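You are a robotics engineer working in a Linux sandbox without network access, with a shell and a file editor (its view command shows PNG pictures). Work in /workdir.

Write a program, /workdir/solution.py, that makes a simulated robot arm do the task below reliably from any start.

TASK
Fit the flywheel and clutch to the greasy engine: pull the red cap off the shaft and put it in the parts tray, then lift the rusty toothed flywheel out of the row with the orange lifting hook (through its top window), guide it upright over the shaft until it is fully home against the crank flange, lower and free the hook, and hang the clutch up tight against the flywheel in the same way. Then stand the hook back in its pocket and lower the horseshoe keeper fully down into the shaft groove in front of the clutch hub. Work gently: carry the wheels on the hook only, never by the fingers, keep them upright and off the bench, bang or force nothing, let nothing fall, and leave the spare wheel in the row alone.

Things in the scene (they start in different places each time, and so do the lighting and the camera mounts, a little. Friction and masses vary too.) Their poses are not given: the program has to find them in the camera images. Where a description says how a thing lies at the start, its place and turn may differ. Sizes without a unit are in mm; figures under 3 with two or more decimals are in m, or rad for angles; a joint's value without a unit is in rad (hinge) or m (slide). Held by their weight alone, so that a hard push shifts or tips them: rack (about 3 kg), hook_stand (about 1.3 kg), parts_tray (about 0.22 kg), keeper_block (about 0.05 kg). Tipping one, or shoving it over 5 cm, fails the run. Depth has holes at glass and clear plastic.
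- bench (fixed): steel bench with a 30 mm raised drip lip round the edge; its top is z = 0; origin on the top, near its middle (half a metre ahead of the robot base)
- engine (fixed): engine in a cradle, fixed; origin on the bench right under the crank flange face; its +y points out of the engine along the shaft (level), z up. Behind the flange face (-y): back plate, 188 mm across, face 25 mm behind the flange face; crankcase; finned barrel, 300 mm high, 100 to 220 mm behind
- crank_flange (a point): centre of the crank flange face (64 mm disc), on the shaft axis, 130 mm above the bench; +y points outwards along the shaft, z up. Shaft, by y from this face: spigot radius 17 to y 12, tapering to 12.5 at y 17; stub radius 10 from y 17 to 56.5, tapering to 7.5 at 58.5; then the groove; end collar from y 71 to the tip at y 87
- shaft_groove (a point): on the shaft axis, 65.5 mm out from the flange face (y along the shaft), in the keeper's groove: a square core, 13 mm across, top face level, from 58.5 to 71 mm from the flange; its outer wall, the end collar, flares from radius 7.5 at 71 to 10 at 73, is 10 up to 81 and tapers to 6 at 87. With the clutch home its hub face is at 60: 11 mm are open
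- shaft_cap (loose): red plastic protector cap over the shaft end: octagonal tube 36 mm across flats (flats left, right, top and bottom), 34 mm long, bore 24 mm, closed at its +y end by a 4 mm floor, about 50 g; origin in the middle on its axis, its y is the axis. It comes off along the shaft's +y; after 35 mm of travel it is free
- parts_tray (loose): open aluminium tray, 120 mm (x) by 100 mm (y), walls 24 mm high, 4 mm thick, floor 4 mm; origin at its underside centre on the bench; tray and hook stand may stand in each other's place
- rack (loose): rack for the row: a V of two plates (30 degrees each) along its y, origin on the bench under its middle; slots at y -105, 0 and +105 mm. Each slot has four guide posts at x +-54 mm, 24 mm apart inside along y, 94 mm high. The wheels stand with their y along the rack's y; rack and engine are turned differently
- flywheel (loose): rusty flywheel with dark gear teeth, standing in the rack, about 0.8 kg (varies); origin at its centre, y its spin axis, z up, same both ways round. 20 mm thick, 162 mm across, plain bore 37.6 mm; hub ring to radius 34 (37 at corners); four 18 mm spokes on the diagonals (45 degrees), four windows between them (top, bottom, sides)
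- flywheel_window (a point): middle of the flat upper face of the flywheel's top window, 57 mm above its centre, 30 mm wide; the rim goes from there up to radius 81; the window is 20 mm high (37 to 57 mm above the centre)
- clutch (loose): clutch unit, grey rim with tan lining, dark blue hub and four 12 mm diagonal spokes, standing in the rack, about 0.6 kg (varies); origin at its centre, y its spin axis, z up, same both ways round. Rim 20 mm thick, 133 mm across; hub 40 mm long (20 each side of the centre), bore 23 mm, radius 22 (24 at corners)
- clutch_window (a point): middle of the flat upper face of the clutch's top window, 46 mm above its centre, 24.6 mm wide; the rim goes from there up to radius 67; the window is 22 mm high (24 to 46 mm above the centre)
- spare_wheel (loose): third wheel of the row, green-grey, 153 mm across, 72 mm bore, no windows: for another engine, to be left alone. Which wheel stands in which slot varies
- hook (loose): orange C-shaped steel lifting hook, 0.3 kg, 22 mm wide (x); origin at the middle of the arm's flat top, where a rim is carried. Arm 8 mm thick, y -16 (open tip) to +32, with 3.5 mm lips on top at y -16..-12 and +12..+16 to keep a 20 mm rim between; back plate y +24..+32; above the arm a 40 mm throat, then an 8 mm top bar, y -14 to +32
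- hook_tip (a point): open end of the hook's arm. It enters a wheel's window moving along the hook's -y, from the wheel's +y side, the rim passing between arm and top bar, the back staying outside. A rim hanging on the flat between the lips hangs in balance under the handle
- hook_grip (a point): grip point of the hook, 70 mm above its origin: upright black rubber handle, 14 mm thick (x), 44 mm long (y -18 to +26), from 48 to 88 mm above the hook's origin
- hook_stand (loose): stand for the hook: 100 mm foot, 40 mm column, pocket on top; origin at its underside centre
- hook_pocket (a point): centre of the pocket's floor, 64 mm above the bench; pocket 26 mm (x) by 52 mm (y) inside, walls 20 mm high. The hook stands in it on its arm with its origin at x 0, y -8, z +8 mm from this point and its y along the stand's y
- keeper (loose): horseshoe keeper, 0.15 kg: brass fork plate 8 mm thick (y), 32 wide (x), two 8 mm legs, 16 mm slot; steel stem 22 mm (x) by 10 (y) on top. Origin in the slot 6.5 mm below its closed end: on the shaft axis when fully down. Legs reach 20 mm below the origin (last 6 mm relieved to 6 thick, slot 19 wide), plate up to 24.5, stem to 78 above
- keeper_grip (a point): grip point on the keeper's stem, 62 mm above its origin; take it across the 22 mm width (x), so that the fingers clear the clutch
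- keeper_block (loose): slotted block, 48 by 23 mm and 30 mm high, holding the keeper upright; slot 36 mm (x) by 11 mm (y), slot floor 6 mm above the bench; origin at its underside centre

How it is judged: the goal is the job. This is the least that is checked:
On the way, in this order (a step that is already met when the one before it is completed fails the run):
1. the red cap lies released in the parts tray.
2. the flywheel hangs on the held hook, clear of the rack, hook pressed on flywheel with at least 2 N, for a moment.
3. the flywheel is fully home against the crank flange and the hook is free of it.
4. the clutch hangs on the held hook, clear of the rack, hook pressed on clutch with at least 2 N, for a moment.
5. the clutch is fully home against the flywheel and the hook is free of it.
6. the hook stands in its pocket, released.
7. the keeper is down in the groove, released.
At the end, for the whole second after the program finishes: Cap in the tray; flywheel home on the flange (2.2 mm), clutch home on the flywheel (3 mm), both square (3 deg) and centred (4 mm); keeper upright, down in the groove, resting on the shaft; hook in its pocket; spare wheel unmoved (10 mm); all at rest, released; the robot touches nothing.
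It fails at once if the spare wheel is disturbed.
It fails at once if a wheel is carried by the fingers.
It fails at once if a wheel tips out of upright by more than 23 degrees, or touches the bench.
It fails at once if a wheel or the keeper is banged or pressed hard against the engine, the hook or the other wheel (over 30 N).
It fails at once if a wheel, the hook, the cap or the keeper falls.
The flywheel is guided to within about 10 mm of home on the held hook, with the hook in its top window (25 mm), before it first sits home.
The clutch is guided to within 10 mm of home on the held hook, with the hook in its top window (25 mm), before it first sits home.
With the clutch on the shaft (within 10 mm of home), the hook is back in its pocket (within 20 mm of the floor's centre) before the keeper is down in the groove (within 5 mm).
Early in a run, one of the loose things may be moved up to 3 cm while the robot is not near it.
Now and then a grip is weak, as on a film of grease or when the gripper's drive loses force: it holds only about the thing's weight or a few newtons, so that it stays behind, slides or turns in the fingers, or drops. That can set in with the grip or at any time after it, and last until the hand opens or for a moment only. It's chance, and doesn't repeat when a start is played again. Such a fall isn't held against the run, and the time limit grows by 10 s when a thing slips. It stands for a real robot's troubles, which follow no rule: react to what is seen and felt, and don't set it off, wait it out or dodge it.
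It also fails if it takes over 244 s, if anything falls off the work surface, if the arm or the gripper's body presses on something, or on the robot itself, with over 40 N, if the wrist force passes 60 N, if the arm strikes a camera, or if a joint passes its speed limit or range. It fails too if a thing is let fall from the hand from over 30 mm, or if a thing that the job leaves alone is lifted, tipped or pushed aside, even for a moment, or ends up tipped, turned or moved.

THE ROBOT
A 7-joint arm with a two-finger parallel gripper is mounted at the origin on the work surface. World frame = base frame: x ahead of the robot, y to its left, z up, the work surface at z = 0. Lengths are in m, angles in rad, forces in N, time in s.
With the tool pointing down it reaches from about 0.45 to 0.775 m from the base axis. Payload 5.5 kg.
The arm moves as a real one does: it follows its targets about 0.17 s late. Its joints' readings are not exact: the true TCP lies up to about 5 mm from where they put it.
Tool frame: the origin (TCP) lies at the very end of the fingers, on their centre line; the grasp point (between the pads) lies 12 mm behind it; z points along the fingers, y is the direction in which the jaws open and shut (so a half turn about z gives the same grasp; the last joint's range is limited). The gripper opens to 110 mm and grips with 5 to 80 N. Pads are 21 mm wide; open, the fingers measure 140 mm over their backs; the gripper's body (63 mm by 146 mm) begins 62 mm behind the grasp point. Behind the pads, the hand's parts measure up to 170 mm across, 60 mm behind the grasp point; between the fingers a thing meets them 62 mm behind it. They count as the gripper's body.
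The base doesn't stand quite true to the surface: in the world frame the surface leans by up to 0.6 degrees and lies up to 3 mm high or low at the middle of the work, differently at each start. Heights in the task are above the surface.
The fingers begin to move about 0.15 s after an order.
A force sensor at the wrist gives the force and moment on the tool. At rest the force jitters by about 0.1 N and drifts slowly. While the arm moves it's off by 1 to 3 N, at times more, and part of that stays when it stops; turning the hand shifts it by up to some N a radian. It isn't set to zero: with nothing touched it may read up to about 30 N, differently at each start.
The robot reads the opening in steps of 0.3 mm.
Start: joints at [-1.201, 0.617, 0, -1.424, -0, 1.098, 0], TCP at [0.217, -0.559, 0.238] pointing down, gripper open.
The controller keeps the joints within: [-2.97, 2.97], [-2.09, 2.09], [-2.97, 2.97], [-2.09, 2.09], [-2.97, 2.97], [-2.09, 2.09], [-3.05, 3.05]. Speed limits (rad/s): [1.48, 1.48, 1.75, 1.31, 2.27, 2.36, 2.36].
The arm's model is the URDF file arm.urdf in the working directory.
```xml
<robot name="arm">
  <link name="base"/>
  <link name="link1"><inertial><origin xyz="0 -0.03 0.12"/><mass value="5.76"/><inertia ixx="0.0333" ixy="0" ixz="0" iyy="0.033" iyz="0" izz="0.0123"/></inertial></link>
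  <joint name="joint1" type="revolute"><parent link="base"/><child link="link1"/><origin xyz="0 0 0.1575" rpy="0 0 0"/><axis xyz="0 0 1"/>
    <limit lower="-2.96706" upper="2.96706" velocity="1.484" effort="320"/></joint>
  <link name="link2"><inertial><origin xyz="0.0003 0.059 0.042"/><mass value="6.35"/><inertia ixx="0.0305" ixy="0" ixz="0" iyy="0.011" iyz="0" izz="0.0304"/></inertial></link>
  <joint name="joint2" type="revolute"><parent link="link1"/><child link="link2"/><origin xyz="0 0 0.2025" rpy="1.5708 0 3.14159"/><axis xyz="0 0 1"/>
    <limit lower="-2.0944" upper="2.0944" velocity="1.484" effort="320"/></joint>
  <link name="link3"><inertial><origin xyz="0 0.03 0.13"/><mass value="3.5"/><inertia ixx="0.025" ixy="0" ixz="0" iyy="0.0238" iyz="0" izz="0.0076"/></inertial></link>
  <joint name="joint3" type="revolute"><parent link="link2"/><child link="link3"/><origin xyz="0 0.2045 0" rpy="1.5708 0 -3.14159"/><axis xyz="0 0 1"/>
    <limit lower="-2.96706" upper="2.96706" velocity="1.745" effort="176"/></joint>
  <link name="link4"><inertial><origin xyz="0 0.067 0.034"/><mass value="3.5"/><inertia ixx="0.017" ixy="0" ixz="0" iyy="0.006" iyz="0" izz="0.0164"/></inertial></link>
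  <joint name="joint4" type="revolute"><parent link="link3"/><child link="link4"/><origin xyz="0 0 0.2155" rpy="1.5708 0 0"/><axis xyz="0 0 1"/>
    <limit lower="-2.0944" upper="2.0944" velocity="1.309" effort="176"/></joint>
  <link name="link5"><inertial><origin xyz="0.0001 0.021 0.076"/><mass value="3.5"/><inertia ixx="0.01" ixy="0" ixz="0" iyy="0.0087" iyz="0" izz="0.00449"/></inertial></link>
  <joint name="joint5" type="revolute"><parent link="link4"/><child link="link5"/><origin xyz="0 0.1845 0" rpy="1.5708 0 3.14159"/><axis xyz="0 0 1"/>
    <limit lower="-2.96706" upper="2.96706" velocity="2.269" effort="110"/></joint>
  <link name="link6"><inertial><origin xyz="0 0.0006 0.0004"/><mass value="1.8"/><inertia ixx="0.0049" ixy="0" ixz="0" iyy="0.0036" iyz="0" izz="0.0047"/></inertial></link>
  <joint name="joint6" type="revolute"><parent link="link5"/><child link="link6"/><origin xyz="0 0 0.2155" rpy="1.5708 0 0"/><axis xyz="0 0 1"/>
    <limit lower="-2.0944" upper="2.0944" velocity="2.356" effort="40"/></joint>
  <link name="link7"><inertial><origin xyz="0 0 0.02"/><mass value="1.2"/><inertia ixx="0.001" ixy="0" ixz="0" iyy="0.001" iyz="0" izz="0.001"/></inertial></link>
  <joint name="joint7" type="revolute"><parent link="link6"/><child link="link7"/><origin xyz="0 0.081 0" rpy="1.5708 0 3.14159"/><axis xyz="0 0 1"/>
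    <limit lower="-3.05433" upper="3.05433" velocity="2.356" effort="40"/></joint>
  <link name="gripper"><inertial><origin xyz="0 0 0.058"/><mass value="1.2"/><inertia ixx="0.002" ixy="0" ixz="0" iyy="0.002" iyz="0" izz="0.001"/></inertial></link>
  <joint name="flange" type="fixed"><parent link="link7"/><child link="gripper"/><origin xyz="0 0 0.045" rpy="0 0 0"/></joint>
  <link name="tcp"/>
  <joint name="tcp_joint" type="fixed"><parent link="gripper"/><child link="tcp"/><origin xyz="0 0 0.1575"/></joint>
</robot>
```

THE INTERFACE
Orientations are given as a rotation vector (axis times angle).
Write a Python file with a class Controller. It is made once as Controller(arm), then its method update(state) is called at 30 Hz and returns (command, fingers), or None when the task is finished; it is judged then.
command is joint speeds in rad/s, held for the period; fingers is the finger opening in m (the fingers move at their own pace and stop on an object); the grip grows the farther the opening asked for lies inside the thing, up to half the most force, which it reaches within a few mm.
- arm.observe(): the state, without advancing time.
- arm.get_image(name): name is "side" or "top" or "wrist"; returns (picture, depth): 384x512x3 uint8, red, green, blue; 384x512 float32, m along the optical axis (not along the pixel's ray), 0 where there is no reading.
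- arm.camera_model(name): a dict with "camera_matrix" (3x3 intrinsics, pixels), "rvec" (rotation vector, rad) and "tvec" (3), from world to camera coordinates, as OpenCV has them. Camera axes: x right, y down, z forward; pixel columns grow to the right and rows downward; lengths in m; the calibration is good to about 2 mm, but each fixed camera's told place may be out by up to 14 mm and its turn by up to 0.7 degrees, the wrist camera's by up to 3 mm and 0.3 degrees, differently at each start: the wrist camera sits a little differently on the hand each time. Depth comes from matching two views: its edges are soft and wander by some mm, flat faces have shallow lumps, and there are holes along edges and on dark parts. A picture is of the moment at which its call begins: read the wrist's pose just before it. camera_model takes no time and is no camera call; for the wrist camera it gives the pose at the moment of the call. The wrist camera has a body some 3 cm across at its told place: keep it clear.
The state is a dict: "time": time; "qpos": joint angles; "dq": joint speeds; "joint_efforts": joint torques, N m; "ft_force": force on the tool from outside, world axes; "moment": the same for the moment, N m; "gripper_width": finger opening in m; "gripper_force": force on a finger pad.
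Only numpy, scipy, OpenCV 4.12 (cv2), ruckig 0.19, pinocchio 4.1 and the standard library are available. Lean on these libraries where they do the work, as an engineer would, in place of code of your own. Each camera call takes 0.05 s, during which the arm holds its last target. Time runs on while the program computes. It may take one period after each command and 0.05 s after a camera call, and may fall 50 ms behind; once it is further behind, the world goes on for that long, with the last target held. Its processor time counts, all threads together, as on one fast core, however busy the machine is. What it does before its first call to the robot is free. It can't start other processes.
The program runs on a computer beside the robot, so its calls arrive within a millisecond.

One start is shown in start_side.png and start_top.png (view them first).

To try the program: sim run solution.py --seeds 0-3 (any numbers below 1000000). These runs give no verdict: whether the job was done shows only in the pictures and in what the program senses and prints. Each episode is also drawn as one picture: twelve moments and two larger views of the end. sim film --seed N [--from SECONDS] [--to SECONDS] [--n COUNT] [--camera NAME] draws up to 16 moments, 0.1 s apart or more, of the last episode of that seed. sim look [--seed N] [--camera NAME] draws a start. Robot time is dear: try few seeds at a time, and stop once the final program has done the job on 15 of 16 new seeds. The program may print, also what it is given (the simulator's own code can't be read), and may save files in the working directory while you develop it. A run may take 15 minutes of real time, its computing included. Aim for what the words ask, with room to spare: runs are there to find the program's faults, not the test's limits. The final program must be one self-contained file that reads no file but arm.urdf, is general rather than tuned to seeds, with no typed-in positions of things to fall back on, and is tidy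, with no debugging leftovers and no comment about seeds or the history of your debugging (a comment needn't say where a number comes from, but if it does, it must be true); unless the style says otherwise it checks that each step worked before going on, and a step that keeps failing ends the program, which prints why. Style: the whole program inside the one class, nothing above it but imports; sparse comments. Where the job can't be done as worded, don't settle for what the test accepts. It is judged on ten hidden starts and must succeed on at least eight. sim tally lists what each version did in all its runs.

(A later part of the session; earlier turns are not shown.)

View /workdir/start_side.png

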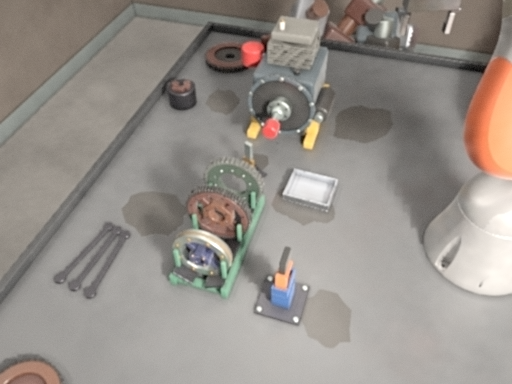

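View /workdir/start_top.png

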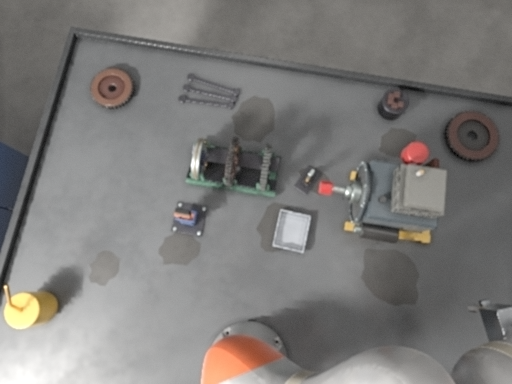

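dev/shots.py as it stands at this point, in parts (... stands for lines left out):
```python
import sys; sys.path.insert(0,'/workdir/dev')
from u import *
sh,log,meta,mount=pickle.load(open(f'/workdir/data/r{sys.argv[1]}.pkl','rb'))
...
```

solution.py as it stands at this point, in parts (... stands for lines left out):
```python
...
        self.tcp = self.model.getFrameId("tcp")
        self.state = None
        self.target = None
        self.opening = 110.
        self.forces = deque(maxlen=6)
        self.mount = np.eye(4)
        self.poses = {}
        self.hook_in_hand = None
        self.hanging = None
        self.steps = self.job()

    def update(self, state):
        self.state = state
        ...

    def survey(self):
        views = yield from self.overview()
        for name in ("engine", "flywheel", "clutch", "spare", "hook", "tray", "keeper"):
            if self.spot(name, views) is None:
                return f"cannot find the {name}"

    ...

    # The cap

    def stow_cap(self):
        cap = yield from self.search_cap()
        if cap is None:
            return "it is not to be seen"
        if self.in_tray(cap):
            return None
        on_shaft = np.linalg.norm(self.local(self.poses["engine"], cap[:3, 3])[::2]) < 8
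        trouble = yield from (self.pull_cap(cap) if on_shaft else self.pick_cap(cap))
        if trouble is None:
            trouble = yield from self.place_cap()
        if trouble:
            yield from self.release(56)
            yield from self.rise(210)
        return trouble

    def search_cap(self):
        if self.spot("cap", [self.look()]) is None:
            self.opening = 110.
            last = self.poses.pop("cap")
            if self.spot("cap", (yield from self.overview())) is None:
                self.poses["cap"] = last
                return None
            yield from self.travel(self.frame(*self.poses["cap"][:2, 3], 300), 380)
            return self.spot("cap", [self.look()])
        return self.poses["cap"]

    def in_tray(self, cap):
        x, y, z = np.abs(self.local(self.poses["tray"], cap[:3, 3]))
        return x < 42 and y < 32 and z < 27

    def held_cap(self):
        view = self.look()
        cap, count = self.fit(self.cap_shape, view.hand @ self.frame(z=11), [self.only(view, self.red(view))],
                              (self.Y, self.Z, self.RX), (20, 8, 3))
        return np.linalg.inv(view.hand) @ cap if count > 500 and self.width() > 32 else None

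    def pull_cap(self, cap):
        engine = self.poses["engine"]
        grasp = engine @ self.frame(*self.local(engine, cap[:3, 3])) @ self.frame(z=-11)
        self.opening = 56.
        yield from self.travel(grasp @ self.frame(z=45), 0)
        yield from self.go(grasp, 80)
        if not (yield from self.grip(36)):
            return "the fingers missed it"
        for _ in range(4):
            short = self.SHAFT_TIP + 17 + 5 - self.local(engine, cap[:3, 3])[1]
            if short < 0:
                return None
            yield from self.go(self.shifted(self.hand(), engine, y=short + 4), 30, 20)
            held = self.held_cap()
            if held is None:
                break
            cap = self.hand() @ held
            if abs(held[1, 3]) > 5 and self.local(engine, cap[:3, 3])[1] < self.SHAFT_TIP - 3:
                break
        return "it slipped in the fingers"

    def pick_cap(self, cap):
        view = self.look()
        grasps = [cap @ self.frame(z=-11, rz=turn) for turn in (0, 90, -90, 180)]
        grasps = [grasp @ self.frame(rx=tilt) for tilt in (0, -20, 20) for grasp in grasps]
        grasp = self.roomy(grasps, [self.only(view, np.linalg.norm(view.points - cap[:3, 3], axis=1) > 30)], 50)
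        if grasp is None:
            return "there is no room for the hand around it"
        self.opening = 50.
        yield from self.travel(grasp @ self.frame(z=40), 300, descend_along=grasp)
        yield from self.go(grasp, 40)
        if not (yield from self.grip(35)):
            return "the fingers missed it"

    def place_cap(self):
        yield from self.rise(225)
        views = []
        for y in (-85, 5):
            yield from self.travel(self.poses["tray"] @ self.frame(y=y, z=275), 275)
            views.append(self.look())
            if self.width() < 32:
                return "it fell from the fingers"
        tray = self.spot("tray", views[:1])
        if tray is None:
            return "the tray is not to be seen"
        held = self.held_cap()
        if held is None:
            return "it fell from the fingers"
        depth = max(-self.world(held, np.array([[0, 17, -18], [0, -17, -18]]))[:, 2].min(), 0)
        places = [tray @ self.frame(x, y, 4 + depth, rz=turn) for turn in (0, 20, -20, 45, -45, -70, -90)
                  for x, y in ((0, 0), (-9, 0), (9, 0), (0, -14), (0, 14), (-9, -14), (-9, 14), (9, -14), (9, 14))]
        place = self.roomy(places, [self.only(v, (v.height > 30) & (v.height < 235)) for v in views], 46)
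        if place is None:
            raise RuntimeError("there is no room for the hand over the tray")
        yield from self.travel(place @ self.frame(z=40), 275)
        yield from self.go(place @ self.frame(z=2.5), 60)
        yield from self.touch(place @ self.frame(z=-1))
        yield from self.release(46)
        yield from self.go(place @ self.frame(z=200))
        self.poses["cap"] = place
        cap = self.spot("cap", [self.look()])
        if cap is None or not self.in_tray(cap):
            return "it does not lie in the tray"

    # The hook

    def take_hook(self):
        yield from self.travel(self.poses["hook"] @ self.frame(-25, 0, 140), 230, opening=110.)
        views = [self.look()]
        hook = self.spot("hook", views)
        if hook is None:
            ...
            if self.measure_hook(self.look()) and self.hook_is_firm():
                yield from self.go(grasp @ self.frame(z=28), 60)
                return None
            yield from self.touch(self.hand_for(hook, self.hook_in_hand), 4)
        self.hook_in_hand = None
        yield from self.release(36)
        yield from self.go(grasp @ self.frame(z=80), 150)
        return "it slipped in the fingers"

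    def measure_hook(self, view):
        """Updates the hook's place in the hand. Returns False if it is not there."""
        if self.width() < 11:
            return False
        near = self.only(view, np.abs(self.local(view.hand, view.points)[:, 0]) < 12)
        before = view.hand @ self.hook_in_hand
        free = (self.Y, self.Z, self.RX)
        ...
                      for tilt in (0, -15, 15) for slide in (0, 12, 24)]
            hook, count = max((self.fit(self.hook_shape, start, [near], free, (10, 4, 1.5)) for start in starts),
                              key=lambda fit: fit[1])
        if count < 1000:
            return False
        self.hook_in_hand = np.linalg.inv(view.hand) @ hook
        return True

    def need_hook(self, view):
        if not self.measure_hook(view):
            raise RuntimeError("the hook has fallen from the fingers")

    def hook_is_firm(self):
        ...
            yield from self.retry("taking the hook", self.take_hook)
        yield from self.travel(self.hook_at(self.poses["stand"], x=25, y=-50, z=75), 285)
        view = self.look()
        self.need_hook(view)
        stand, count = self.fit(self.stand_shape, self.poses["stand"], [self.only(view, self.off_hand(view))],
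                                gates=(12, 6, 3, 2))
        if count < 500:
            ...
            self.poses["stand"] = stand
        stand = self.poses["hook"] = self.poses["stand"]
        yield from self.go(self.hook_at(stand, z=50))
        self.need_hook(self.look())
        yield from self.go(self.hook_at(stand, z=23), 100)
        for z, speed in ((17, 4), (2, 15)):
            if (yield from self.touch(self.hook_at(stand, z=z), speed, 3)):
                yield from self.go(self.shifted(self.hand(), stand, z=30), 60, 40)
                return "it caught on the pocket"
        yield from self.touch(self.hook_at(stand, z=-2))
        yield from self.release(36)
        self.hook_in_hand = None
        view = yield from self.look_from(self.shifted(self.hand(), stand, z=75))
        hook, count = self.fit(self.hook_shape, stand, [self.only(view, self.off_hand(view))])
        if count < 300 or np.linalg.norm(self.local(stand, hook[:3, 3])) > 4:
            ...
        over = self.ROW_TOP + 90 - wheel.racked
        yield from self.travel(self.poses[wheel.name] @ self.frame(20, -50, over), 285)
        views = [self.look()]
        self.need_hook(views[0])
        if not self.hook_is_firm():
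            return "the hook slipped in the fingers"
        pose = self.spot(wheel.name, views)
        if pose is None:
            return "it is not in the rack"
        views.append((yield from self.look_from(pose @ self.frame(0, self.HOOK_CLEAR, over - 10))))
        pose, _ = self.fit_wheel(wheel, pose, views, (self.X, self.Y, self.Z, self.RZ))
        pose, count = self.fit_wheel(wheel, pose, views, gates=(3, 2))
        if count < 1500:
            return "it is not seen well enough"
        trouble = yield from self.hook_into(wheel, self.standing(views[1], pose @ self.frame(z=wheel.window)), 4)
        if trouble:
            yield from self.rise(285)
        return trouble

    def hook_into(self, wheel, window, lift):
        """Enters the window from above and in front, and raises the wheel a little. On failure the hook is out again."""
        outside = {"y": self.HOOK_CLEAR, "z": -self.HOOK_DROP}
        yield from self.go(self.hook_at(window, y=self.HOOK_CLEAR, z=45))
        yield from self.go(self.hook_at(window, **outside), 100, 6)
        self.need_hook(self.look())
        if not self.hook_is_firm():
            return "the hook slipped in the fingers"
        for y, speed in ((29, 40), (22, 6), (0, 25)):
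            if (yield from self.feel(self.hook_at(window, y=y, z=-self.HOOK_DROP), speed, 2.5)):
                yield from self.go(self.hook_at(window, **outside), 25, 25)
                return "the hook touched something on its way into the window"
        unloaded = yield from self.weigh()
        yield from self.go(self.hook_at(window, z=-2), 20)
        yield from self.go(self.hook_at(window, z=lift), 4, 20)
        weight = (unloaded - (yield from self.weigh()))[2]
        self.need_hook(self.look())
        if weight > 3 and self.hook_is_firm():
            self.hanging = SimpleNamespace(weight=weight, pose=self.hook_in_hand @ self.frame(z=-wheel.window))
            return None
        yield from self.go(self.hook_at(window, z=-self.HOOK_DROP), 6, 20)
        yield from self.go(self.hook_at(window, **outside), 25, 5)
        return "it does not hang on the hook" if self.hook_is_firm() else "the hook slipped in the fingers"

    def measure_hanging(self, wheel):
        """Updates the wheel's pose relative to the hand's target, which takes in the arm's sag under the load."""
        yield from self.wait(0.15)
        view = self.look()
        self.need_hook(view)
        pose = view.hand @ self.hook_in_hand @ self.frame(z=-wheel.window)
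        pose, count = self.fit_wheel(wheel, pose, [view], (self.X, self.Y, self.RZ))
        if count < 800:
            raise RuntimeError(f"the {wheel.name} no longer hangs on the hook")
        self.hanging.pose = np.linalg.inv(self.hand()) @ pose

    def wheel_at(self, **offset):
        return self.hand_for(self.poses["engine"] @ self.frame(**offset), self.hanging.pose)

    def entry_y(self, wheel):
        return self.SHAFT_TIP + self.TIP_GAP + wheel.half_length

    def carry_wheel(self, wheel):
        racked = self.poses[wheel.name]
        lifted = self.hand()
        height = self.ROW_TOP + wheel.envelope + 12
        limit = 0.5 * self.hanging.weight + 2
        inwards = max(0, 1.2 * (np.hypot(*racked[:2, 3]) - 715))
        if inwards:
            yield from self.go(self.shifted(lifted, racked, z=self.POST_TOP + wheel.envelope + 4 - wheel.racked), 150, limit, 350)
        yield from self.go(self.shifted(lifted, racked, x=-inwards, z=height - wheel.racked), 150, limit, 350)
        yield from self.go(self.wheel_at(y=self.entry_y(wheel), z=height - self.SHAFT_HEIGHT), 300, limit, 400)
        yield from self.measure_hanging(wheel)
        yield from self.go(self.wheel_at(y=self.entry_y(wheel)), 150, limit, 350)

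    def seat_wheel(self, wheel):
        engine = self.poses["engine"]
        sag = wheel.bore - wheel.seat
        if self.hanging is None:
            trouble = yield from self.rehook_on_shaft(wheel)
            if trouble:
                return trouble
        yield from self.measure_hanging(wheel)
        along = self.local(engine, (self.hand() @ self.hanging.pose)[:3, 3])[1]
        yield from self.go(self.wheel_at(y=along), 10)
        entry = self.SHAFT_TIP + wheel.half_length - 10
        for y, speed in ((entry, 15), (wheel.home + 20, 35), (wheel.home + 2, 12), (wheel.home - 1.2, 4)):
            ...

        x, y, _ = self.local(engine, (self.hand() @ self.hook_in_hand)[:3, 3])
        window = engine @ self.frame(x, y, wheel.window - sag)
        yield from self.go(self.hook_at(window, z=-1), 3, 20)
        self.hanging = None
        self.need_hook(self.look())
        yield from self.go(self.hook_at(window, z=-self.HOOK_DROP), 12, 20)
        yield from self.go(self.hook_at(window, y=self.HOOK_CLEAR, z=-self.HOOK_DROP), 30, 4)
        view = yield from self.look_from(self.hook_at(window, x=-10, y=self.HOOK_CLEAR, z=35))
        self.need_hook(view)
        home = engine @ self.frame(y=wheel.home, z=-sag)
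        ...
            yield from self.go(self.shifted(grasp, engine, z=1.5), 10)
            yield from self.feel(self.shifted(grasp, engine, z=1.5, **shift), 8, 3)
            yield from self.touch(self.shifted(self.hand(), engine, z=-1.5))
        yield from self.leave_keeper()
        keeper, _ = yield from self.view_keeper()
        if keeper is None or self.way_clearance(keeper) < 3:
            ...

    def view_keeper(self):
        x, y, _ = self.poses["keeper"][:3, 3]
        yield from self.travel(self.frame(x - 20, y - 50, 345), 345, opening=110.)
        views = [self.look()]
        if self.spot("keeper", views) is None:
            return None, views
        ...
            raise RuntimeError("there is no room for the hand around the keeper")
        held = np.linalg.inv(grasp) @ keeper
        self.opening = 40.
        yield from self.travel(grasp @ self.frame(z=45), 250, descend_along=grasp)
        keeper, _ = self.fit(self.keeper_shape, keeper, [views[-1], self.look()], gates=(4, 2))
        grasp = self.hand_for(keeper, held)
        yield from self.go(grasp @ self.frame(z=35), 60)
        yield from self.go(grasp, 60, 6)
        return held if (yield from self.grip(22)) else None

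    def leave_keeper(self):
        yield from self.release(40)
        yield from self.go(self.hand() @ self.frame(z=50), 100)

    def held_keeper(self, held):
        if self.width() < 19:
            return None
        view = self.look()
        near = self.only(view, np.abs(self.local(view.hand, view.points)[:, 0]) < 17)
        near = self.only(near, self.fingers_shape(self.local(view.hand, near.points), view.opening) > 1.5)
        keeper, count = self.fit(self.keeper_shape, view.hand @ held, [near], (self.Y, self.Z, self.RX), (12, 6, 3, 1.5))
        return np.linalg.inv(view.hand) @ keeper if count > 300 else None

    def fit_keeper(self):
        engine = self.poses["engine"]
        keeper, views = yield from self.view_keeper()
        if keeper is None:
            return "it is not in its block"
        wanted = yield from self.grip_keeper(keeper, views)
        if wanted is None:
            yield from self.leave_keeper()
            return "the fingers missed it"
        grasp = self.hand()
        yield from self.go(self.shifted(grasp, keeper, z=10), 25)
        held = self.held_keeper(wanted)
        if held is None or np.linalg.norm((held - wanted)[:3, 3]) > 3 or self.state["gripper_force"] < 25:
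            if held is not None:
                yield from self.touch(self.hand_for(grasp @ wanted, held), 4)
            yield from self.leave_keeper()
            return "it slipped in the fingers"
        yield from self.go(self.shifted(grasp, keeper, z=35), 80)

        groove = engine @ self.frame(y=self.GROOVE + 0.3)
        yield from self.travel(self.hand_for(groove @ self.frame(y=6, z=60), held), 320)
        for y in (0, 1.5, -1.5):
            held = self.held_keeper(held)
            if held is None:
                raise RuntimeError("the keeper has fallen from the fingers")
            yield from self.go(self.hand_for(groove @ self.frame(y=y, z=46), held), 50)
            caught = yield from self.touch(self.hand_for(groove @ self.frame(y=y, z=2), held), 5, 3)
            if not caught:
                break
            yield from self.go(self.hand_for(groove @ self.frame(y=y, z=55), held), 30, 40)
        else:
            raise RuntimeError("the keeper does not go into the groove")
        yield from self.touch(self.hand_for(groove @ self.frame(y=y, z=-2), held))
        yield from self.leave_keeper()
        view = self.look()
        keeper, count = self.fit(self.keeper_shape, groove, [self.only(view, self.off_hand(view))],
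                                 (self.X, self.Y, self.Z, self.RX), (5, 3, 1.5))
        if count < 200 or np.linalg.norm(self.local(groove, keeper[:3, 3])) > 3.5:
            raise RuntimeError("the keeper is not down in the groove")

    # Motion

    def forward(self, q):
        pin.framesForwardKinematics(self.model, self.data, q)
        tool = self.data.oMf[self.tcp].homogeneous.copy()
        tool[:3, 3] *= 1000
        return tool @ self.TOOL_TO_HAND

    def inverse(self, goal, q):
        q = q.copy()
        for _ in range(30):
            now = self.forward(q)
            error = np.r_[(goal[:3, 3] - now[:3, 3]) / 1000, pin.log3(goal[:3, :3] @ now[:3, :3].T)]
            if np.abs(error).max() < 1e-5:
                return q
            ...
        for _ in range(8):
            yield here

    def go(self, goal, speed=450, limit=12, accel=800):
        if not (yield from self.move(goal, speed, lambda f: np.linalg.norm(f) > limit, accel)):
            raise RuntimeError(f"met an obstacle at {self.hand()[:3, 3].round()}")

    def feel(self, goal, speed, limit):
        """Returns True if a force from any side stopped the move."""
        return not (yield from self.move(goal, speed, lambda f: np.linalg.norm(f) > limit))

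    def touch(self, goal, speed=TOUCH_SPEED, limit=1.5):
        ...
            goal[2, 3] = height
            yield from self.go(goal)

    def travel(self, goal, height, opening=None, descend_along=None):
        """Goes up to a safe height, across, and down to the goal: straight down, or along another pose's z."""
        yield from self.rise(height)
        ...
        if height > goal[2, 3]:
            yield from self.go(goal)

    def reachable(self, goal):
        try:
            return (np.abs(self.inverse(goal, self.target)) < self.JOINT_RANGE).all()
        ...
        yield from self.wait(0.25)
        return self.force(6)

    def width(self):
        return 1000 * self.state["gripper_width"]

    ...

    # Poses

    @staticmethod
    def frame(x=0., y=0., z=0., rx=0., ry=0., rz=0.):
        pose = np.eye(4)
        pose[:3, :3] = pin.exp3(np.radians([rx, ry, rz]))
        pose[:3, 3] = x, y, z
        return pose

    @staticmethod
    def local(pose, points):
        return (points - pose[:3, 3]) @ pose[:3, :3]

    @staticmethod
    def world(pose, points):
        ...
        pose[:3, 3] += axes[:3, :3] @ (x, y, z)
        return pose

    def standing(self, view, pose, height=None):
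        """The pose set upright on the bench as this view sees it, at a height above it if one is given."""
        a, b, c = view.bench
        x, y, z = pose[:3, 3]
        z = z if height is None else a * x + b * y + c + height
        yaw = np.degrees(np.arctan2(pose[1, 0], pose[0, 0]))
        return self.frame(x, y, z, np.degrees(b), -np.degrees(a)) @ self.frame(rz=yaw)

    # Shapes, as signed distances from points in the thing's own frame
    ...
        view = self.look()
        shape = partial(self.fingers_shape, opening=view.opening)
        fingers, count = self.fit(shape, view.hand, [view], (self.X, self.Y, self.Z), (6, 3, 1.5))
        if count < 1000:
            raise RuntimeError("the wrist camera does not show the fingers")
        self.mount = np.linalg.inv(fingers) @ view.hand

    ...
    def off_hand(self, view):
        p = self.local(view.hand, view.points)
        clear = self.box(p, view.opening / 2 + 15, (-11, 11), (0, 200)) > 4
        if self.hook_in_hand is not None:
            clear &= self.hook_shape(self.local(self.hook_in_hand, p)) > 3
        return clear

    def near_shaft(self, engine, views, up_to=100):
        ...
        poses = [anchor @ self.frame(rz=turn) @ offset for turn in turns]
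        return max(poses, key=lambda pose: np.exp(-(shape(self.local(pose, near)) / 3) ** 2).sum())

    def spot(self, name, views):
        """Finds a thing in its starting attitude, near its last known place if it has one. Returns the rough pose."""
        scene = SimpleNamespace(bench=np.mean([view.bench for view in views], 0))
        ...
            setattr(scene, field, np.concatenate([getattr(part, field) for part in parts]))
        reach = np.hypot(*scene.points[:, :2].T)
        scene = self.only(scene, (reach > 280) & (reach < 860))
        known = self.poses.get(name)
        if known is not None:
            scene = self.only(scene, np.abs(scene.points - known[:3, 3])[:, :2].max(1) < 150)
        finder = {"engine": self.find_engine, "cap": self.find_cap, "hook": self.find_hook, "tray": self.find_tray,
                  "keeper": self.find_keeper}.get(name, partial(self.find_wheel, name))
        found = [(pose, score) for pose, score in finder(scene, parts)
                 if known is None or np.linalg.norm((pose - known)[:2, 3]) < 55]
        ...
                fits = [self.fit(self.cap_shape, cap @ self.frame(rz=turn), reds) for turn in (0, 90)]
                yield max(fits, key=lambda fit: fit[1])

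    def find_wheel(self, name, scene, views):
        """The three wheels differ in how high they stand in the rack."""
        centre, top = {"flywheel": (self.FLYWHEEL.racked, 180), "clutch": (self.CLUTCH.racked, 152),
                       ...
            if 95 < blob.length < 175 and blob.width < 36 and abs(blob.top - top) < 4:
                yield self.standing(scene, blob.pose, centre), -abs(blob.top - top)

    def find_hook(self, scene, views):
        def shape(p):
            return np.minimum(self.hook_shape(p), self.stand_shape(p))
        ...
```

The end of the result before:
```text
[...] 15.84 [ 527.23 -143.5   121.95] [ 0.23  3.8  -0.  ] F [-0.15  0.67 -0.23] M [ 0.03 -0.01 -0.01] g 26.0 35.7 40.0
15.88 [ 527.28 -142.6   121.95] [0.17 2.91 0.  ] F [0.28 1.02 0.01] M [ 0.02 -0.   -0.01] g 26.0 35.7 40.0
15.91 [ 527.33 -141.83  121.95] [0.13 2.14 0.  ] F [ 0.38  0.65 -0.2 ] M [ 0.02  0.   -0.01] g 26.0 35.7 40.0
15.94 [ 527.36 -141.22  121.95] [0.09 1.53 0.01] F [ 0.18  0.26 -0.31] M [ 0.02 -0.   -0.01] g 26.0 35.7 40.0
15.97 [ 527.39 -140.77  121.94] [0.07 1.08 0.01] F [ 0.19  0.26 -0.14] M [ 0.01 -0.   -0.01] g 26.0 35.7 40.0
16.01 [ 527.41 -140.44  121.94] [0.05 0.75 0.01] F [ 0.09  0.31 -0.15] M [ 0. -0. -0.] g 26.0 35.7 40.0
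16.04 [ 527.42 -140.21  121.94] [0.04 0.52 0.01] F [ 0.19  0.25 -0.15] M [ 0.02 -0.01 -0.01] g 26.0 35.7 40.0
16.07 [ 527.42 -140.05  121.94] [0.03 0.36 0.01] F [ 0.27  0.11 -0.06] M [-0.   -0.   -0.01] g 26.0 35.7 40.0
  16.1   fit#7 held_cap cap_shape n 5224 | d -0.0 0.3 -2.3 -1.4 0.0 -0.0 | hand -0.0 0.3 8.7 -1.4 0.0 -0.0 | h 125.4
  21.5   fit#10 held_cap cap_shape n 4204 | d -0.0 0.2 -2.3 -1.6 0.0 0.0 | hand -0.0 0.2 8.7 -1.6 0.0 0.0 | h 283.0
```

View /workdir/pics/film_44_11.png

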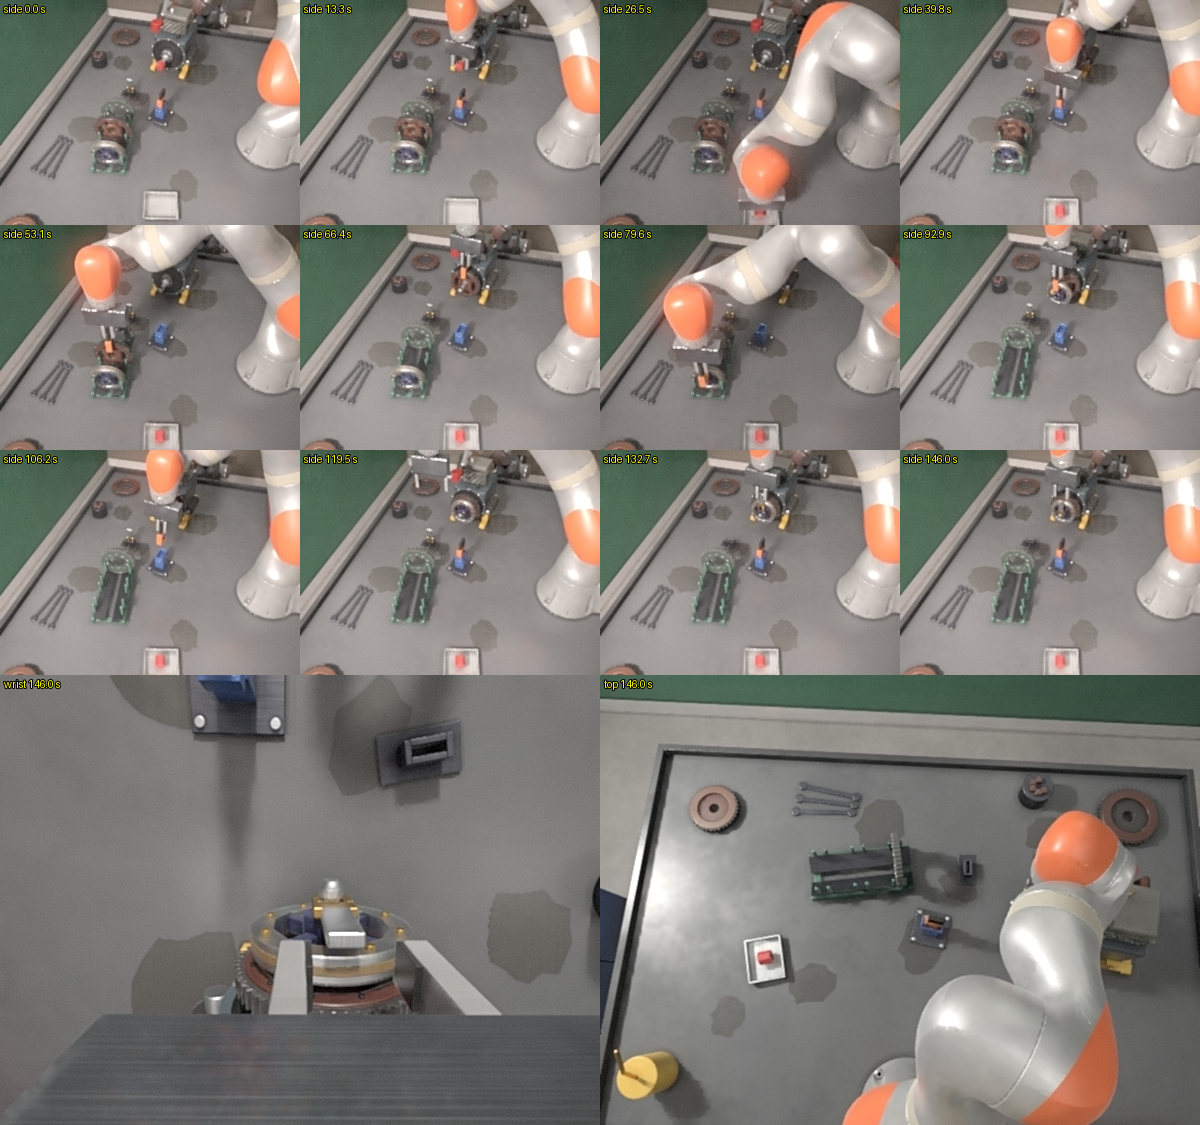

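```bash
cd /workdir; cp solution.py dev/v2.py; python3 - <<'E'
s=open('solution.py').read()
def rep(a,b):
    global s
    assert s.count(a)==1,(s.count(a),a)
    s=s.replace(a,b)
def sec(a,b,new):
    global s
    i=s.index(a); j=s.index(b,i); s=s[:i]+new+s[j:]
sec('    def stow_cap(self):','    # The hook','''    def stow_cap(self):
        if not self.holds(35):
            cap = yield from self.search_cap()
            if cap is None:
                return "it is not to be seen"
            if self.in_tray(cap):
                return None
            on_shaft = np.linalg.norm(self.local(self.poses["engine"], cap[:3, 3])[::2]) < 8
            trouble = yield from (self.pull_cap(cap) if on_shaft else self.pick_cap(cap))
            if trouble:
                yield from self.let_go(56, 70)
                return trouble
        return (yield from self.place_cap())

    def search_cap(self):
        self.opening = 110.
        yield from self.wait(0.5)
        if self.spot("cap", [self.look()]) is None:
            if self.spot("cap", (yield from self.overview()), anywhere=True) is None:
                return None
            x, y, _ = self.poses["cap"][:3, 3]
            yield from self.travel(self.frame(x, y - 25, 330), 380)
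            return self.spot("cap", [self.look()])
        return self.poses["cap"]

    def in_tray(self, cap):
        x, y, z = np.abs(self.local(self.poses["tray"], cap[:3, 3]))
        return x < 42 and y < 32 and z < 27

    def held_cap(self):
        """The cap's pose in the hand, or None if it has gone."""
        if not self.holds(35):
            return None
        view = self.look()
        reds = [self.only(view, self.red(view))]
        cap, _ = max((self.fit(self.cap_shape, view.hand @ self.frame(y=y, z=11), reds, (self.Y, self.Z, self.RX), (15, 6, 3))
                      for y in (0, -15)), key=lambda fit: fit[1])
        return np.linalg.inv(view.hand) @ cap

    def pull_cap(self, cap):
        engine = self.poses["engine"]
        grasp = engine @ self.frame(*self.local(engine, cap[:3, 3])) @ self.frame(z=-11)
        self.opening = 56.
        yield from self.go(grasp @ self.frame(z=45))
        yield from self.go(grasp, 80)
        if not (yield from self.grip(36)):
            return "the fingers missed it"
        along = self.local(engine, cap[:3, 3])[1]
        free = self.SHAFT_TIP + 17 + 5
        while along < free:
            yield from self.go(self.shifted(self.hand(), engine, y=free + 4 - along), 30, 20)
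            held = self.held_cap()
            if held is not None:
                along = self.local(engine, (self.hand() @ held)[:3, 3])[1]
            if held is None or along < self.SHAFT_TIP - 3:
                return "it slipped in the fingers"

    def pick_cap(self, cap):
        view = self.look()
        yaw = (self.yaw(cap) + 45) % 90 - 45
        grasps = [self.frame(*cap[:3, 3], rz=yaw + turn) @ self.frame(rx=tilt) @ self.frame(z=-8)
                  for tilt in (0, -20, 20) for turn in (0, -90, 90)]
        grasp = self.roomy(grasps, [self.only(view, np.linalg.norm(view.points - cap[:3, 3], axis=1) > 31)], 50)
        if grasp is None:
            raise RuntimeError("there is no room for the hand around the fallen cap")
        self.opening = 50.
        yield from self.approach(grasp, 40)
        yield from self.go(grasp, 15, 4)
        if not (yield from self.grip(35)):
            return "the fingers missed it"
        yield from self.go(grasp @ self.frame(z=100), 150)

    def place_cap(self):
        views = []
        for y in (-85, 5):
            yield from self.travel(self.poses["tray"] @ self.frame(y=y, z=275), 275)
            views.append(self.look())
            if not self.holds(35):
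                return "it fell from the fingers"
        tray = self.spot("tray", views[:1])
        if tray is None:
            return "the tray is not to be seen"
        floors = [tray @ self.frame(x, y, 4, rz=turn) for turn in (0, 20, -20, 45, -45, -70, -90)
                  for x in (0, -9, 9) for y in (0, -14, 14)]
        place = self.roomy([floor @ self.frame(z=7) for floor in floors],
                           [self.only(view, (view.height > 30) & (view.height < 225)) for view in views], 46)
        if place is None:
            raise RuntimeError("there is no room for the hand over the tray")
        yield from self.approach(place, 45)
        held = self.held_cap()
        if held is None:
            return "it fell from the fingers"
        corners = self.world(held, np.array([(0, y, z) for y in (-17, 17) for z in (-18, 18)]))
        place = place @ self.frame(z=-7 - min(corners[:, 2].min(), -2))
        yield from self.go(place @ self.frame(z=7), 60)
        if not (yield from self.touch(place @ self.frame(z=2.5), 5)):
            yield from self.touch(place @ self.frame(z=-1.5))
        yield from self.let_go(46, 190)
        cap = self.spot("cap", [self.look()], anywhere=True)
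        if cap is None or not self.in_tray(cap):
            return "it does not lie in the tray"

''')
rep('''        yield from self.release(36)
        yield from self.go(grasp @ self.frame(z=80), 150)
''','''        yield from self.let_go(36, 80)
''')
rep('''        yield from self.travel(self.poses["hook"] @ self.frame(-25, 0, 140), 230, opening=110.)
''','''        self.opening = 110.
        yield from self.travel(self.poses["hook"] @ self.frame(-25, 0, 140), 230)
''')
rep('''        if self.width() < 11:
            return False
''','''        if not self.holds(14):
            self.hook_in_hand = None
            return False
''')
rep('''        if count < 1000:
            return False
        self.hook''','''        if count < 1000:
            raise RuntimeError("the hook's place in the fingers cannot be made out")
        self.hook''')
rep('''            yield from self.touch(self.hand_for(hook, self.hook_in_hand), 4)
''','''            if self.hook_in_hand is not None:
                yield from self.touch(self.hook_at(hook), 4)
''')
rep('''            raise RuntimeError("the hook has fallen from the fingers")''','''            raise RuntimeError("the hook has slid out of the fingers at the wheel")''')
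rep('''        view = self.look()
        self.need_hook(view)
        stand, count''','''        view = self.look()
        if not self.measure_hook(view):
            return "it fell from the fingers"
        stand, count''')
rep('''        self.need_hook(self.look())
        yield from self.go(self.hook_at(stand, z=23), 100)''','''        if not self.measure_hook(self.look()):
            return "it fell from the fingers"
        yield from self.go(self.hook_at(stand, z=24), 100)''')
rep('''        yield from self.release(36)
        self.hook_in_hand = None
        view = yield from self.look_from(self.shifted(self.hand(), stand, z=75))
''','''        self.hook_in_hand = None
        yield from self.let_go(36, 75)
        view = self.look()
''')
rep('''        self.need_hook(views[0])
        if not self.hook_is_firm():
            return "the hook slipped in the fingers"
''','''        if not (self.measure_hook(views[0]) and self.hook_is_firm()):
            return "the hook slipped in the fingers"
''')
rep('''over - 10))))
''','''over - 10))))
        if not (self.measure_hook(views[1]) and self.hook_is_firm()):
            return "the hook slipped in the fingers"
''')
sec('    def hook_into(','    def measure_hanging','''    def hook_into(self, wheel, window, lift):
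        """Enters the window from the front and raises the wheel a little. On failure the hook is out again."""
        yield from self.go(self.hook_at(window, y=self.HOOK_CLEAR, z=45))
        yield from self.go(self.hook_at(window, y=self.HOOK_CLEAR, z=-self.HOOK_DROP), 100, 8)
        if not (self.measure_hook(self.look()) and self.hook_is_firm()):
            return "the hook slipped in the fingers"
        for y, speed in ((29, 40), (22, 6), (0, 25)):
            if (yield from self.feel(self.hook_at(window, y=y, z=-self.HOOK_DROP), speed, 2.5)):
                yield from self.withdraw_hook(window)
                return "the hook touched something on its way into the window"
        unloaded = yield from self.weigh()
        yield from self.go(self.hook_at(window, z=-2), 20)
        yield from self.go(self.hook_at(window, z=lift), 4, 22)
        weight = (unloaded - (yield from self.weigh()))[2]
        self.need_hook(self.look())
        if weight > 3 and self.hook_is_firm():
            self.hanging = SimpleNamespace(weight=weight, pose=self.hook_in_hand @ self.frame(z=-wheel.window))
            return None
        yield from self.unhook(window)
        return "it does not hang on the hook" if self.hook_is_firm() else "the hook slipped in the fingers"

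    def unhook(self, window):
        yield from self.go(self.hook_at(window, z=-1), 3, 22)
        self.hanging = None
        self.need_hook(self.look())
        yield from self.go(self.hook_at(window, z=-self.HOOK_DROP), 12, 22)
        yield from self.withdraw_hook(window)

    def withdraw_hook(self, window):
        for _ in range(3):
            self.need_hook(self.look())
            y = self.local(window, (self.hand() @ self.hook_in_hand)[:3, 3])[1]
            yield from self.go(self.hook_at(window, y=y, z=-self.HOOK_DROP), 10, 22)
            if not (yield from self.feel(self.hook_at(window, y=self.HOOK_CLEAR, z=-self.HOOK_DROP), 30, 3)):
                return
        raise RuntimeError("the hook does not come free of the window")

''')
sec('    def carry_wheel(','    def seat_wheel','''    def carry_wheel(self, wheel):
        engine, lifted = self.poses["engine"], self.hand() @ self.hanging.pose
        height = self.ROW_TOP + wheel.envelope + 12
        inwards = max(0, 1.2 * (np.hypot(*lifted[:2, 3]) - 715))  # the reach shortens higher up
        if inwards:
            yield from self.carry(wheel, lifted @ self.frame(z=self.POST_TOP + wheel.envelope - wheel.racked), 150)
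        yield from self.carry(wheel, lifted @ self.frame(x=-inwards, z=height - wheel.racked), 150)
        yield from self.carry(wheel, engine @ self.frame(y=self.entry_y(wheel), z=height - self.SHAFT_HEIGHT), 300)
        yield from self.carry(wheel, engine @ self.frame(y=self.entry_y(wheel)), 150)

    def carry(self, wheel, goal, speed):
        """A jolt stops the move. It goes on only if the wheel is then seen and felt to hang freely."""
        loaded = self.force(6)
        for _ in range(3):
            jolted = yield from self.feel(self.hand_for(goal, self.hanging.pose), speed, self.hanging.weight / 2 + 2, 350)
            yield from self.measure_hanging(wheel)
            if not jolted:
                return
            if np.linalg.norm(self.force(6) - loaded) > 4:
                break
        raise RuntimeError(f"the {wheel.name} has met an obstacle")

''')
rep('''        yield from self.measure_hanging(wheel)
        along =''','''        along =''')
rep('''            if trouble:
                return trouble
        along''','''            if trouble:
                return trouble
        yield from self.measure_hanging(wheel)
        along''')
rep('''        yield from self.go(self.wheel_at(y=along), 10)''','''        yield from self.go(self.wheel_at(y=along), 5, 22)''')
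rep('''        yield from self.go(self.hook_at(window, z=-1), 3, 20)
        self.hanging = None
        self.need_hook(self.look())
        yield from self.go(self.hook_at(window, z=-self.HOOK_DROP), 12, 20)
        yield from self.go(self.hook_at(window, y=self.HOOK_CLEAR, z=-self.HOOK_DROP), 30, 4)
''','''        yield from self.unhook(window)
''')
rep('''        self.need_hook(view)
        home =''','''        self.measure_hook(view)
        home =''')
s=s.replace("yield from self.leave_keeper()","yield from self.let_go(40, 50)")
sec('    def leave_keeper','    def held_keeper','')
rep('''        yield from self.travel(self.frame(x - 20, y - 50, 345), 345, opening=110.)
''','''        yield from self.rise(345)
        self.opening = 110.
        yield from self.go(self.frame(x - 20, y - 50, 345))
''')
rep('''        yield from self.travel(grasp @ self.frame(z=45), 250, descend_along=grasp)
''','''        yield from self.approach(grasp, 45)
''')
sec('    def held_keeper','    # Motion','''    def held_keeper(self, held):
        """The keeper's pose in the hand, given its last one, or None if it has gone."""
        if not self.holds(22):
            return None
        view = self.look()
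        p = self.local(view.hand, view.points)
        near = [self.only(view, (np.abs(p[:, 0]) < 17) & (self.fingers_shape(p, view.opening) > 1.5))]
        starts = [view.hand @ self.frame(z=8, rx=tilt) @ self.frame(z=-8) @ held for tilt in (0, -12, 12)]
        keeper, count = max((self.fit(self.keeper_shape, start, near, (self.Y, self.Z, self.RX), (15, 6, 3, 1.5))
                             for start in starts), key=lambda fit: fit[1])
        if count < 300:
            raise RuntimeError("the keeper's place in the fingers cannot be made out")
        return np.linalg.inv(view.hand) @ keeper

    def take_keeper(self):
        """Lifts the keeper out of its block. Returns its pose in the hand, or None if it is left there."""
        keeper, views = yield from self.view_keeper()
        if keeper is None:
            raise RuntimeError("the keeper does not stand in its block")
        wanted = yield from self.grip_keeper(keeper, views)
        if wanted is not None:
            grasp = self.hand()
            yield from self.go(self.shifted(grasp, keeper, z=8), 25)
            held = self.held_keeper(wanted)
            if held is not None:
                if np.linalg.norm((held - wanted)[:3, 3]) < 3 and self.state["gripper_force"] > 25:
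                    yield from self.go(self.shifted(grasp, keeper, z=35), 80)
                    return held
                yield from self.touch(self.hand_for(grasp @ wanted, held), 4)
        yield from self.let_go(40, 50)

    def fit_keeper(self):
        held = yield from self.take_keeper()
        if held is None:
            return "it slipped in the fingers"
        groove = self.poses["engine"] @ self.frame(y=self.GROOVE + 0.3)
        yield from self.travel(self.hand_for(groove @ self.frame(y=8, z=125), held), 320)
        for y in (0, 1.5, -1.5):
            for z, speed in ((60, 150), (47, 50)):
                held = self.held_keeper(held)
                if held is None:
                    return "it fell from the fingers"
                yield from self.go(self.hand_for(groove @ self.frame(y=y, z=z), held), speed)
            caught = yield from self.touch(self.hand_for(groove @ self.frame(y=y, z=2), held), 5, 3)
            held = self.held_keeper(held)
            if not caught or held is None or self.local(groove, (self.hand() @ held)[:3, 3])[2] < 2:
                break
            print(f"{self.state['time']:.0f} s: the keeper caught on its way down")
            yield from self.go(self.shifted(self.hand(), groove, z=45), 30, 40)
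        else:
            raise RuntimeError("the keeper does not go into the groove")
        if held is not None and not caught:
            yield from self.touch(self.shifted(self.hand(), groove, z=-4))
        yield from self.let_go(40, 50)
        view = self.look()
        keeper, count = self.fit(self.keeper_shape, groove, [self.only(view, self.off_hand(view))],
                                 (self.X, self.Y, self.Z, self.RX), (8, 4, 1.5))
        error = np.linalg.inv(groove) @ keeper
        if count < 200 or error[2, 3] > 2 or abs(error[1, 3]) > 3 or error[2, 2] < np.cos(np.radians(4)):
            raise RuntimeError("the keeper is not down and upright in the groove")

''')
rep('''    def feel(self, goal, speed, limit):''','''    def feel(self, goal, speed, limit, accel=800):''')
rep('''        return not (yield from self.move(goal, speed, lambda f: np.linalg.norm(f) > limit))''','''        return not (yield from self.move(goal, speed, lambda f: np.linalg.norm(f) > limit, accel))''')
rep('''        if not (yield from self.move(goal, speed, lambda f: np.linalg.norm(f) > limit, accel)):
            raise''','''        if (yield from self.feel(goal, speed, limit)):
            raise''')
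rep("def go(self, goal, speed=450, limit=12, accel=800):","def go(self, goal, speed=450, limit=12):")
sec('    def travel(','    def reachable','''    def travel(self, goal, height):
        """Goes up to a safe height, across, and down to the goal."""
        yield from self.rise(height)
        above = goal.copy()
        above[2, 3] = max(goal[2, 3], height)
        yield from self.go(above)
        if height > goal[2, 3]:
            yield from self.go(goal)

    def approach(self, goal, distance):
        """From the present height, comes down along the goal's own z to a distance short of it."""
        yield from self.go(goal @ self.frame(z=max(distance, (self.hand() - goal)[2, 3])))
        yield from self.go(goal @ self.frame(z=distance))

''')
sec('    def width(self):','    # Poses','''    def holds(self, size):
        return self.opening < size - 5 and abs(1000 * self.state["gripper_width"] - size) < 3

    def grip(self, size):
        while self.opening > size - 10:
            self.opening -= 1.5
            yield self.target
        yield from self.wait(0.35)
        return self.holds(size)

    def let_go(self, opening, retreat):
        while self.opening < opening:
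            self.opening += 2
            yield self.target
        yield from self.wait(0.3)
        yield from self.go(self.hand() @ self.frame(z=retreat), 200)

''')
rep('''    def standing(self''','''    @staticmethod
    def yaw(pose):
        return np.degrees(np.arctan2(pose[1, 0], pose[0, 0]))

    def standing(self''')
rep('''        yaw = np.degrees(np.arctan2(pose[1, 0], pose[0, 0]))
        return self.frame(x, y, z, np.degrees(b), -np.degrees(a)) @ self.frame(rz=yaw)''','''        return self.frame(x, y, z, np.degrees(b), -np.degrees(a)) @ self.frame(rz=self.yaw(pose))''')
rep('def spot(self, name, views):','def spot(self, name, views, anywhere=False):')
rep('known = self.poses.get(name)','known = None if anywhere else self.poses.get(name)')
rep('''"clutch", "spare", "hook", "tray", "keeper"):
            if self.spot(name, views) is None:''','''"clutch", "hook", "tray", "keeper"):
            if self.spot(name, views, anywhere=True) is None:''')
sec('    def find_wheel(','    def find_hook','''    def find_wheel(self, wheel, scene, views):
        """The three wheels are told apart by how high they reach in the rack."""
        for blob in self.blobs(scene, (scene.height > 116) & ~self.red(scene)):
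            if 95 < blob.length < 175 and blob.width < 36 and -4.5 < blob.top - wheel.racked - wheel.radius < 7:
                yield self.standing(scene, blob.pose, wheel.racked), blob.count

''')
rep('''"keeper": self.find_keeper}.get(name, partial(self.find_wheel, name))''','''"keeper": self.find_keeper, "flywheel": partial(self.find_wheel, self.FLYWHEEL),
                  "clutch": partial(self.find_wheel, self.CLUTCH)}[name]''')
open('solution.py','w').write(s)
s=open('dev/run.py').read()
s=s.replace("self.width()","1000*self.state['gripper_width']")
open('dev/run.py','w').write(s)
E
cat > dev/fault.py <<'E'
# development only: imitates weak grips by overriding the finger command
import sys, json
sys.path.insert(0,'/workdir'); sys.path.insert(0,'/workdir/dev')
import numpy as np, run
class Controller(run.Controller):
    def __init__(self,arm):
        super().__init__(arm); self.faults=None; self.marks={}; self.cur=None
    def mark(self,n):
        k=1
        while f'{n}{k}' in self.marks: k+=1
        self.marks[f'{n}{k}']=self.state['time']
    def grip(self,size):
        r=yield from super().grip(size); self.mark({36:'cap',35:'cap',14:'hook',22:'keeper'}[size]); return r
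    def carry_wheel(self,w): self.mark('carry'); yield from super().carry_wheel(w)
    def seat_wheel(self,w): self.mark('seat'); return (yield from super().seat_wheel(w))
    def update(self,s):
        if self.faults is None: self.faults=json.load(open('/workdir/dev/faults.json')).get('%d'%(abs(s['ft_force'][0])*1000),[])
        real=s['gripper_force']
        if self.cur and self.cur.get('hide'): s=dict(s,gripper_force=40.)
        r=super().update(s)
        if r is None: return r
        t=s['time']
        for f in self.faults:
            if not self.cur and not f.get('done') and f['at'] in self.marks and t>=self.marks[f['at']]+f['dt']:
                f['done']=1; self.cur=f; f['t']=t; f['o']=self.opening; f['n']=0; self.say('FAULT',f)
        f=self.cur
        if f:
            f['n']+=1
            if f['n']%10==0: self.say('   fault force %.1f'%real) if f['n']<60 else 0
            if self.opening>f['o']+1 or f['n']>f.get('ticks',1e9): self.cur=None
            else: return r[0],f['cmd']/1000
        return r
E
cat > dev/faults.json <<'E'
{"7989":[{"at":"cap1","dt":0,"cmd":37,"hide":1},{"at":"hook1","dt":0,"cmd":14.5,"hide":1},{"at":"hook2","dt":8,"cmd":13.75,"hide":1},{"at":"keeper1","dt":0,"cmd":22.5,"hide":1}],
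 "4733":[{"at":"cap1","dt":4.2,"cmd":40,"ticks":12},{"at":"carry1","dt":3,"cmd":14.3,"ticks":2},{"at":"seat2","dt":2.5,"cmd":14.3,"ticks":2}]}
E
sim run dev/fault.py --seeds 3 | grep -v printed; sim run dev/fault.py --seeds 7 | grep -v printed; grep -E "FAULT|fault|==|STOP" data/r7989.txt data/r4733.txt | cut -c1-160
```

```text
seed 3: stopped at 201.64 s: the program stopped with an error, or used up its computing time (201.64 s, 0.31 s of it while the program computed)
  peaks (forces smoothed over 0.04 s; joint_speed as a share of its limit): {'wrist_N': 13.23, 'joint_speed': 0.64}
    Traceback (most recent call last):
      File "/workdir/dev/fault.py", line 20, in update
        r=super().update(s)
      File "/workdir/dev/run.py", line 23, in update
        if r is None or len(self.log)%300==0: self.save(r is None)
                                              ~~~~~~~~~^^^^^^^^^^^
      File "/workdir/dev/run.py", line 29, in save
        pickle.dump((self.arm.shots,self.log,self.meta,self.mount),open(f'/workdir/data/r{tag}.pkl','wb')); print('tag',tag)
        ~~~~~~~~~~~^^^^^^^^^^^^^^^^^^^^^^^^^^^^^^^^^^^^^^^^^^^^^^^^^^^^^^^^^^^^^^^^^^^^^^^^^^^^^^^^^^^^^^^
    OSError: [Errno 27] File too large
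    31 s, putting the cap in the tray: it does not lie in the tray
    72 s, taking the hook: it slipped in the fingers
    173 s, fitting the keeper: it slipped in the fingers
    Job done.
seed 3 drawn, picture: /workdir/pics/film_45_3.png
1 run
seed 7: ran (118.68 s, 0.85 s of it while the program computed)
  peaks (forces smoothed over 0.04 s; joint_speed as a share of its limit): {'wrist_N': 17.01, 'joint_speed': 0.63}
    20 s, putting the cap in the tray: it fell from the fingers
    117 s, seating the clutch: it caught on the shaft
    Stopped: the clutch no longer hangs on the hook.
    tag 4733
seed 7 drawn, picture: /workdir/pics/film_46_7.png
1 run
data/r7989.txt:   0.0 == surveying the bench
data/r7989.txt:   6.8 == measuring the engine
data/r7989.txt:  11.3 == putting the cap in the tray
data/r7989.txt:  15.0 FAULT {'at': 'cap1', 'dt': 0, 'cmd': 37, 'hide': 1, 'done': 1, 't': 15.0, 'o': 26.0, 'n': 0}
data/r7989.txt:  15.3    fault force 0.0
data/r7989.txt:  15.6    fault force 0.0
data/r7989.txt:  16.0    fault force 0.0
data/r7989.txt:  16.3    fault force 0.0
data/r7989.txt:  16.6    fault force 0.0
data/r7989.txt:  58.4   move v 1.5 STOP, left 0.0 0.0 -1.7 0.0 -0.0 0.0 peak [-0.6 -0.4  4.2] grip 35.7 40.0 contact at 1.7 above goal
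data/r7989.txt:  60.7 == making way for the wheels
data/r7989.txt:  60.7 == lifting the flywheel
data/r7989.txt:  60.7 == taking the hook
data/r7989.txt:  68.7 FAULT {'at': 'hook1', 'dt': 0, 'cmd': 14.5, 'hide': 1, 'done': 1, 't': 68.7417, 'o': 3.0, 'n': 0}
data/r7989.txt:  69.0    fault force 0.0
data/r7989.txt:  69.4    fault force 0.0
data/r7989.txt:  69.8    fault force 0.0
data/r7989.txt:  87.0 FAULT {'at': 'hook2', 'dt': 8, 'cmd': 13.75, 'hide': 1, 'done': 1, 't': 87.0083, 'o': 3.0, 'n': 0}
data/r7989.txt:  87.3    fault force 8.4
data/r7989.txt:  87.6    fault force 8.4
data/r7989.txt:  88.0    fault force 8.4
data/r7989.txt:  88.3    fault force 8.4
data/r7989.txt:  88.6    fault force 8.4
data/r7989.txt: 102.9 == seating the flywheel
data/r7989.txt: 115.0 == lifting the clutch
data/r7989.txt: 135.0 == seating the clutch
data/r7989.txt: 146.3 == standing the hook in its pocket
data/r7989.txt: 157.6   move v 1.5 STOP, left 0.1 0.1 -2.0 0.0 -0.0 0.0 peak [-0.1 -0.9  2.4] grip 13.9 40.0
data/r7989.txt: 159.5 == fitting the keeper
data/r7989.txt: 169.8 FAULT {'at': 'keeper1', 'dt': 0, 'cmd': 22.5, 'hide': 1, 'done': 1, 't': 169.825, 'o': 11.5, 'n': 0}
data/r7989.txt: 170.1    fault force 0.1
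data/r7989.txt: 170.5    fault force 0.1
data/r7989.txt: 170.8    fault force 0.1
data/r7989.txt: 199.8   move v 1.5 STOP, left 0.0 -0.0 -2.3 -0.0 -0.0 0.0 peak [-0.6 -0.1  2. ] grip 21.6 40.0
data/r4733.txt:   0.0 == surveying the bench
data/r4733.txt:   6.8 == measuring the engine
data/r4733.txt:  11.3 == putting the cap in the tray
data/r4733.txt:  19.2 FAULT {'at': 'cap1', 'dt': 4.2, 'cmd': 40, 'ticks': 12, 'done': 1, 't': 19.175, 'o': 26.0, 'n': 0}
data/r4733.txt:  19.5    fault force 0.0
data/r4733.txt:  29.5 == making way for the wheels
data/r4733.txt:  29.5 == lifting the flywheel
data/r4733.txt:  29.5 == taking the hook
data/r4733.txt:  54.7 FAULT {'at': 'carry1', 'dt': 3, 'cmd': 14.3, 'ticks': 2, 'done': 1, 't': 54.7083, 'o': 3.0, 'n': 0}
data/r4733.txt:  55.2   move v 300 STOP, left -104.7 -304.2 -1.4 -0.1 -0.2 -13.3 peak [-4.5 -0.4 -7.1] grip 13.6 40.0
data/r4733.txt:  60.2 == seating the flywheel
data/r4733.txt:  72.2 == lifting the clutch
data/r4733.txt:  72.2 == standing the hook down for a new grip
data/r4733.txt:  82.0   move v 1.5 STOP, left 0.1 -0.0 -1.6 -0.0 -0.0 -0.0 peak [-0.1  0.2  1.7] grip 13.6 40.0
data/r4733.txt:  84.0 == taking the hook
data/r4733.txt: 113.2 == seating the clutch
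data/r4733.txt: 115.7 FAULT {'at': 'seat2', 'dt': 2.5, 'cmd': 14.3, 'ticks': 2, 'done': 1, 't': 115.6917, 'o': 3.0, 'n': 0}
data/r4733.txt: 116.2   move v 35 STOP, left 0.2 -14.2 0.3 -0.0 -0.0 0.0 peak [0.  0.  5.7] grip 13.9 40.0
```

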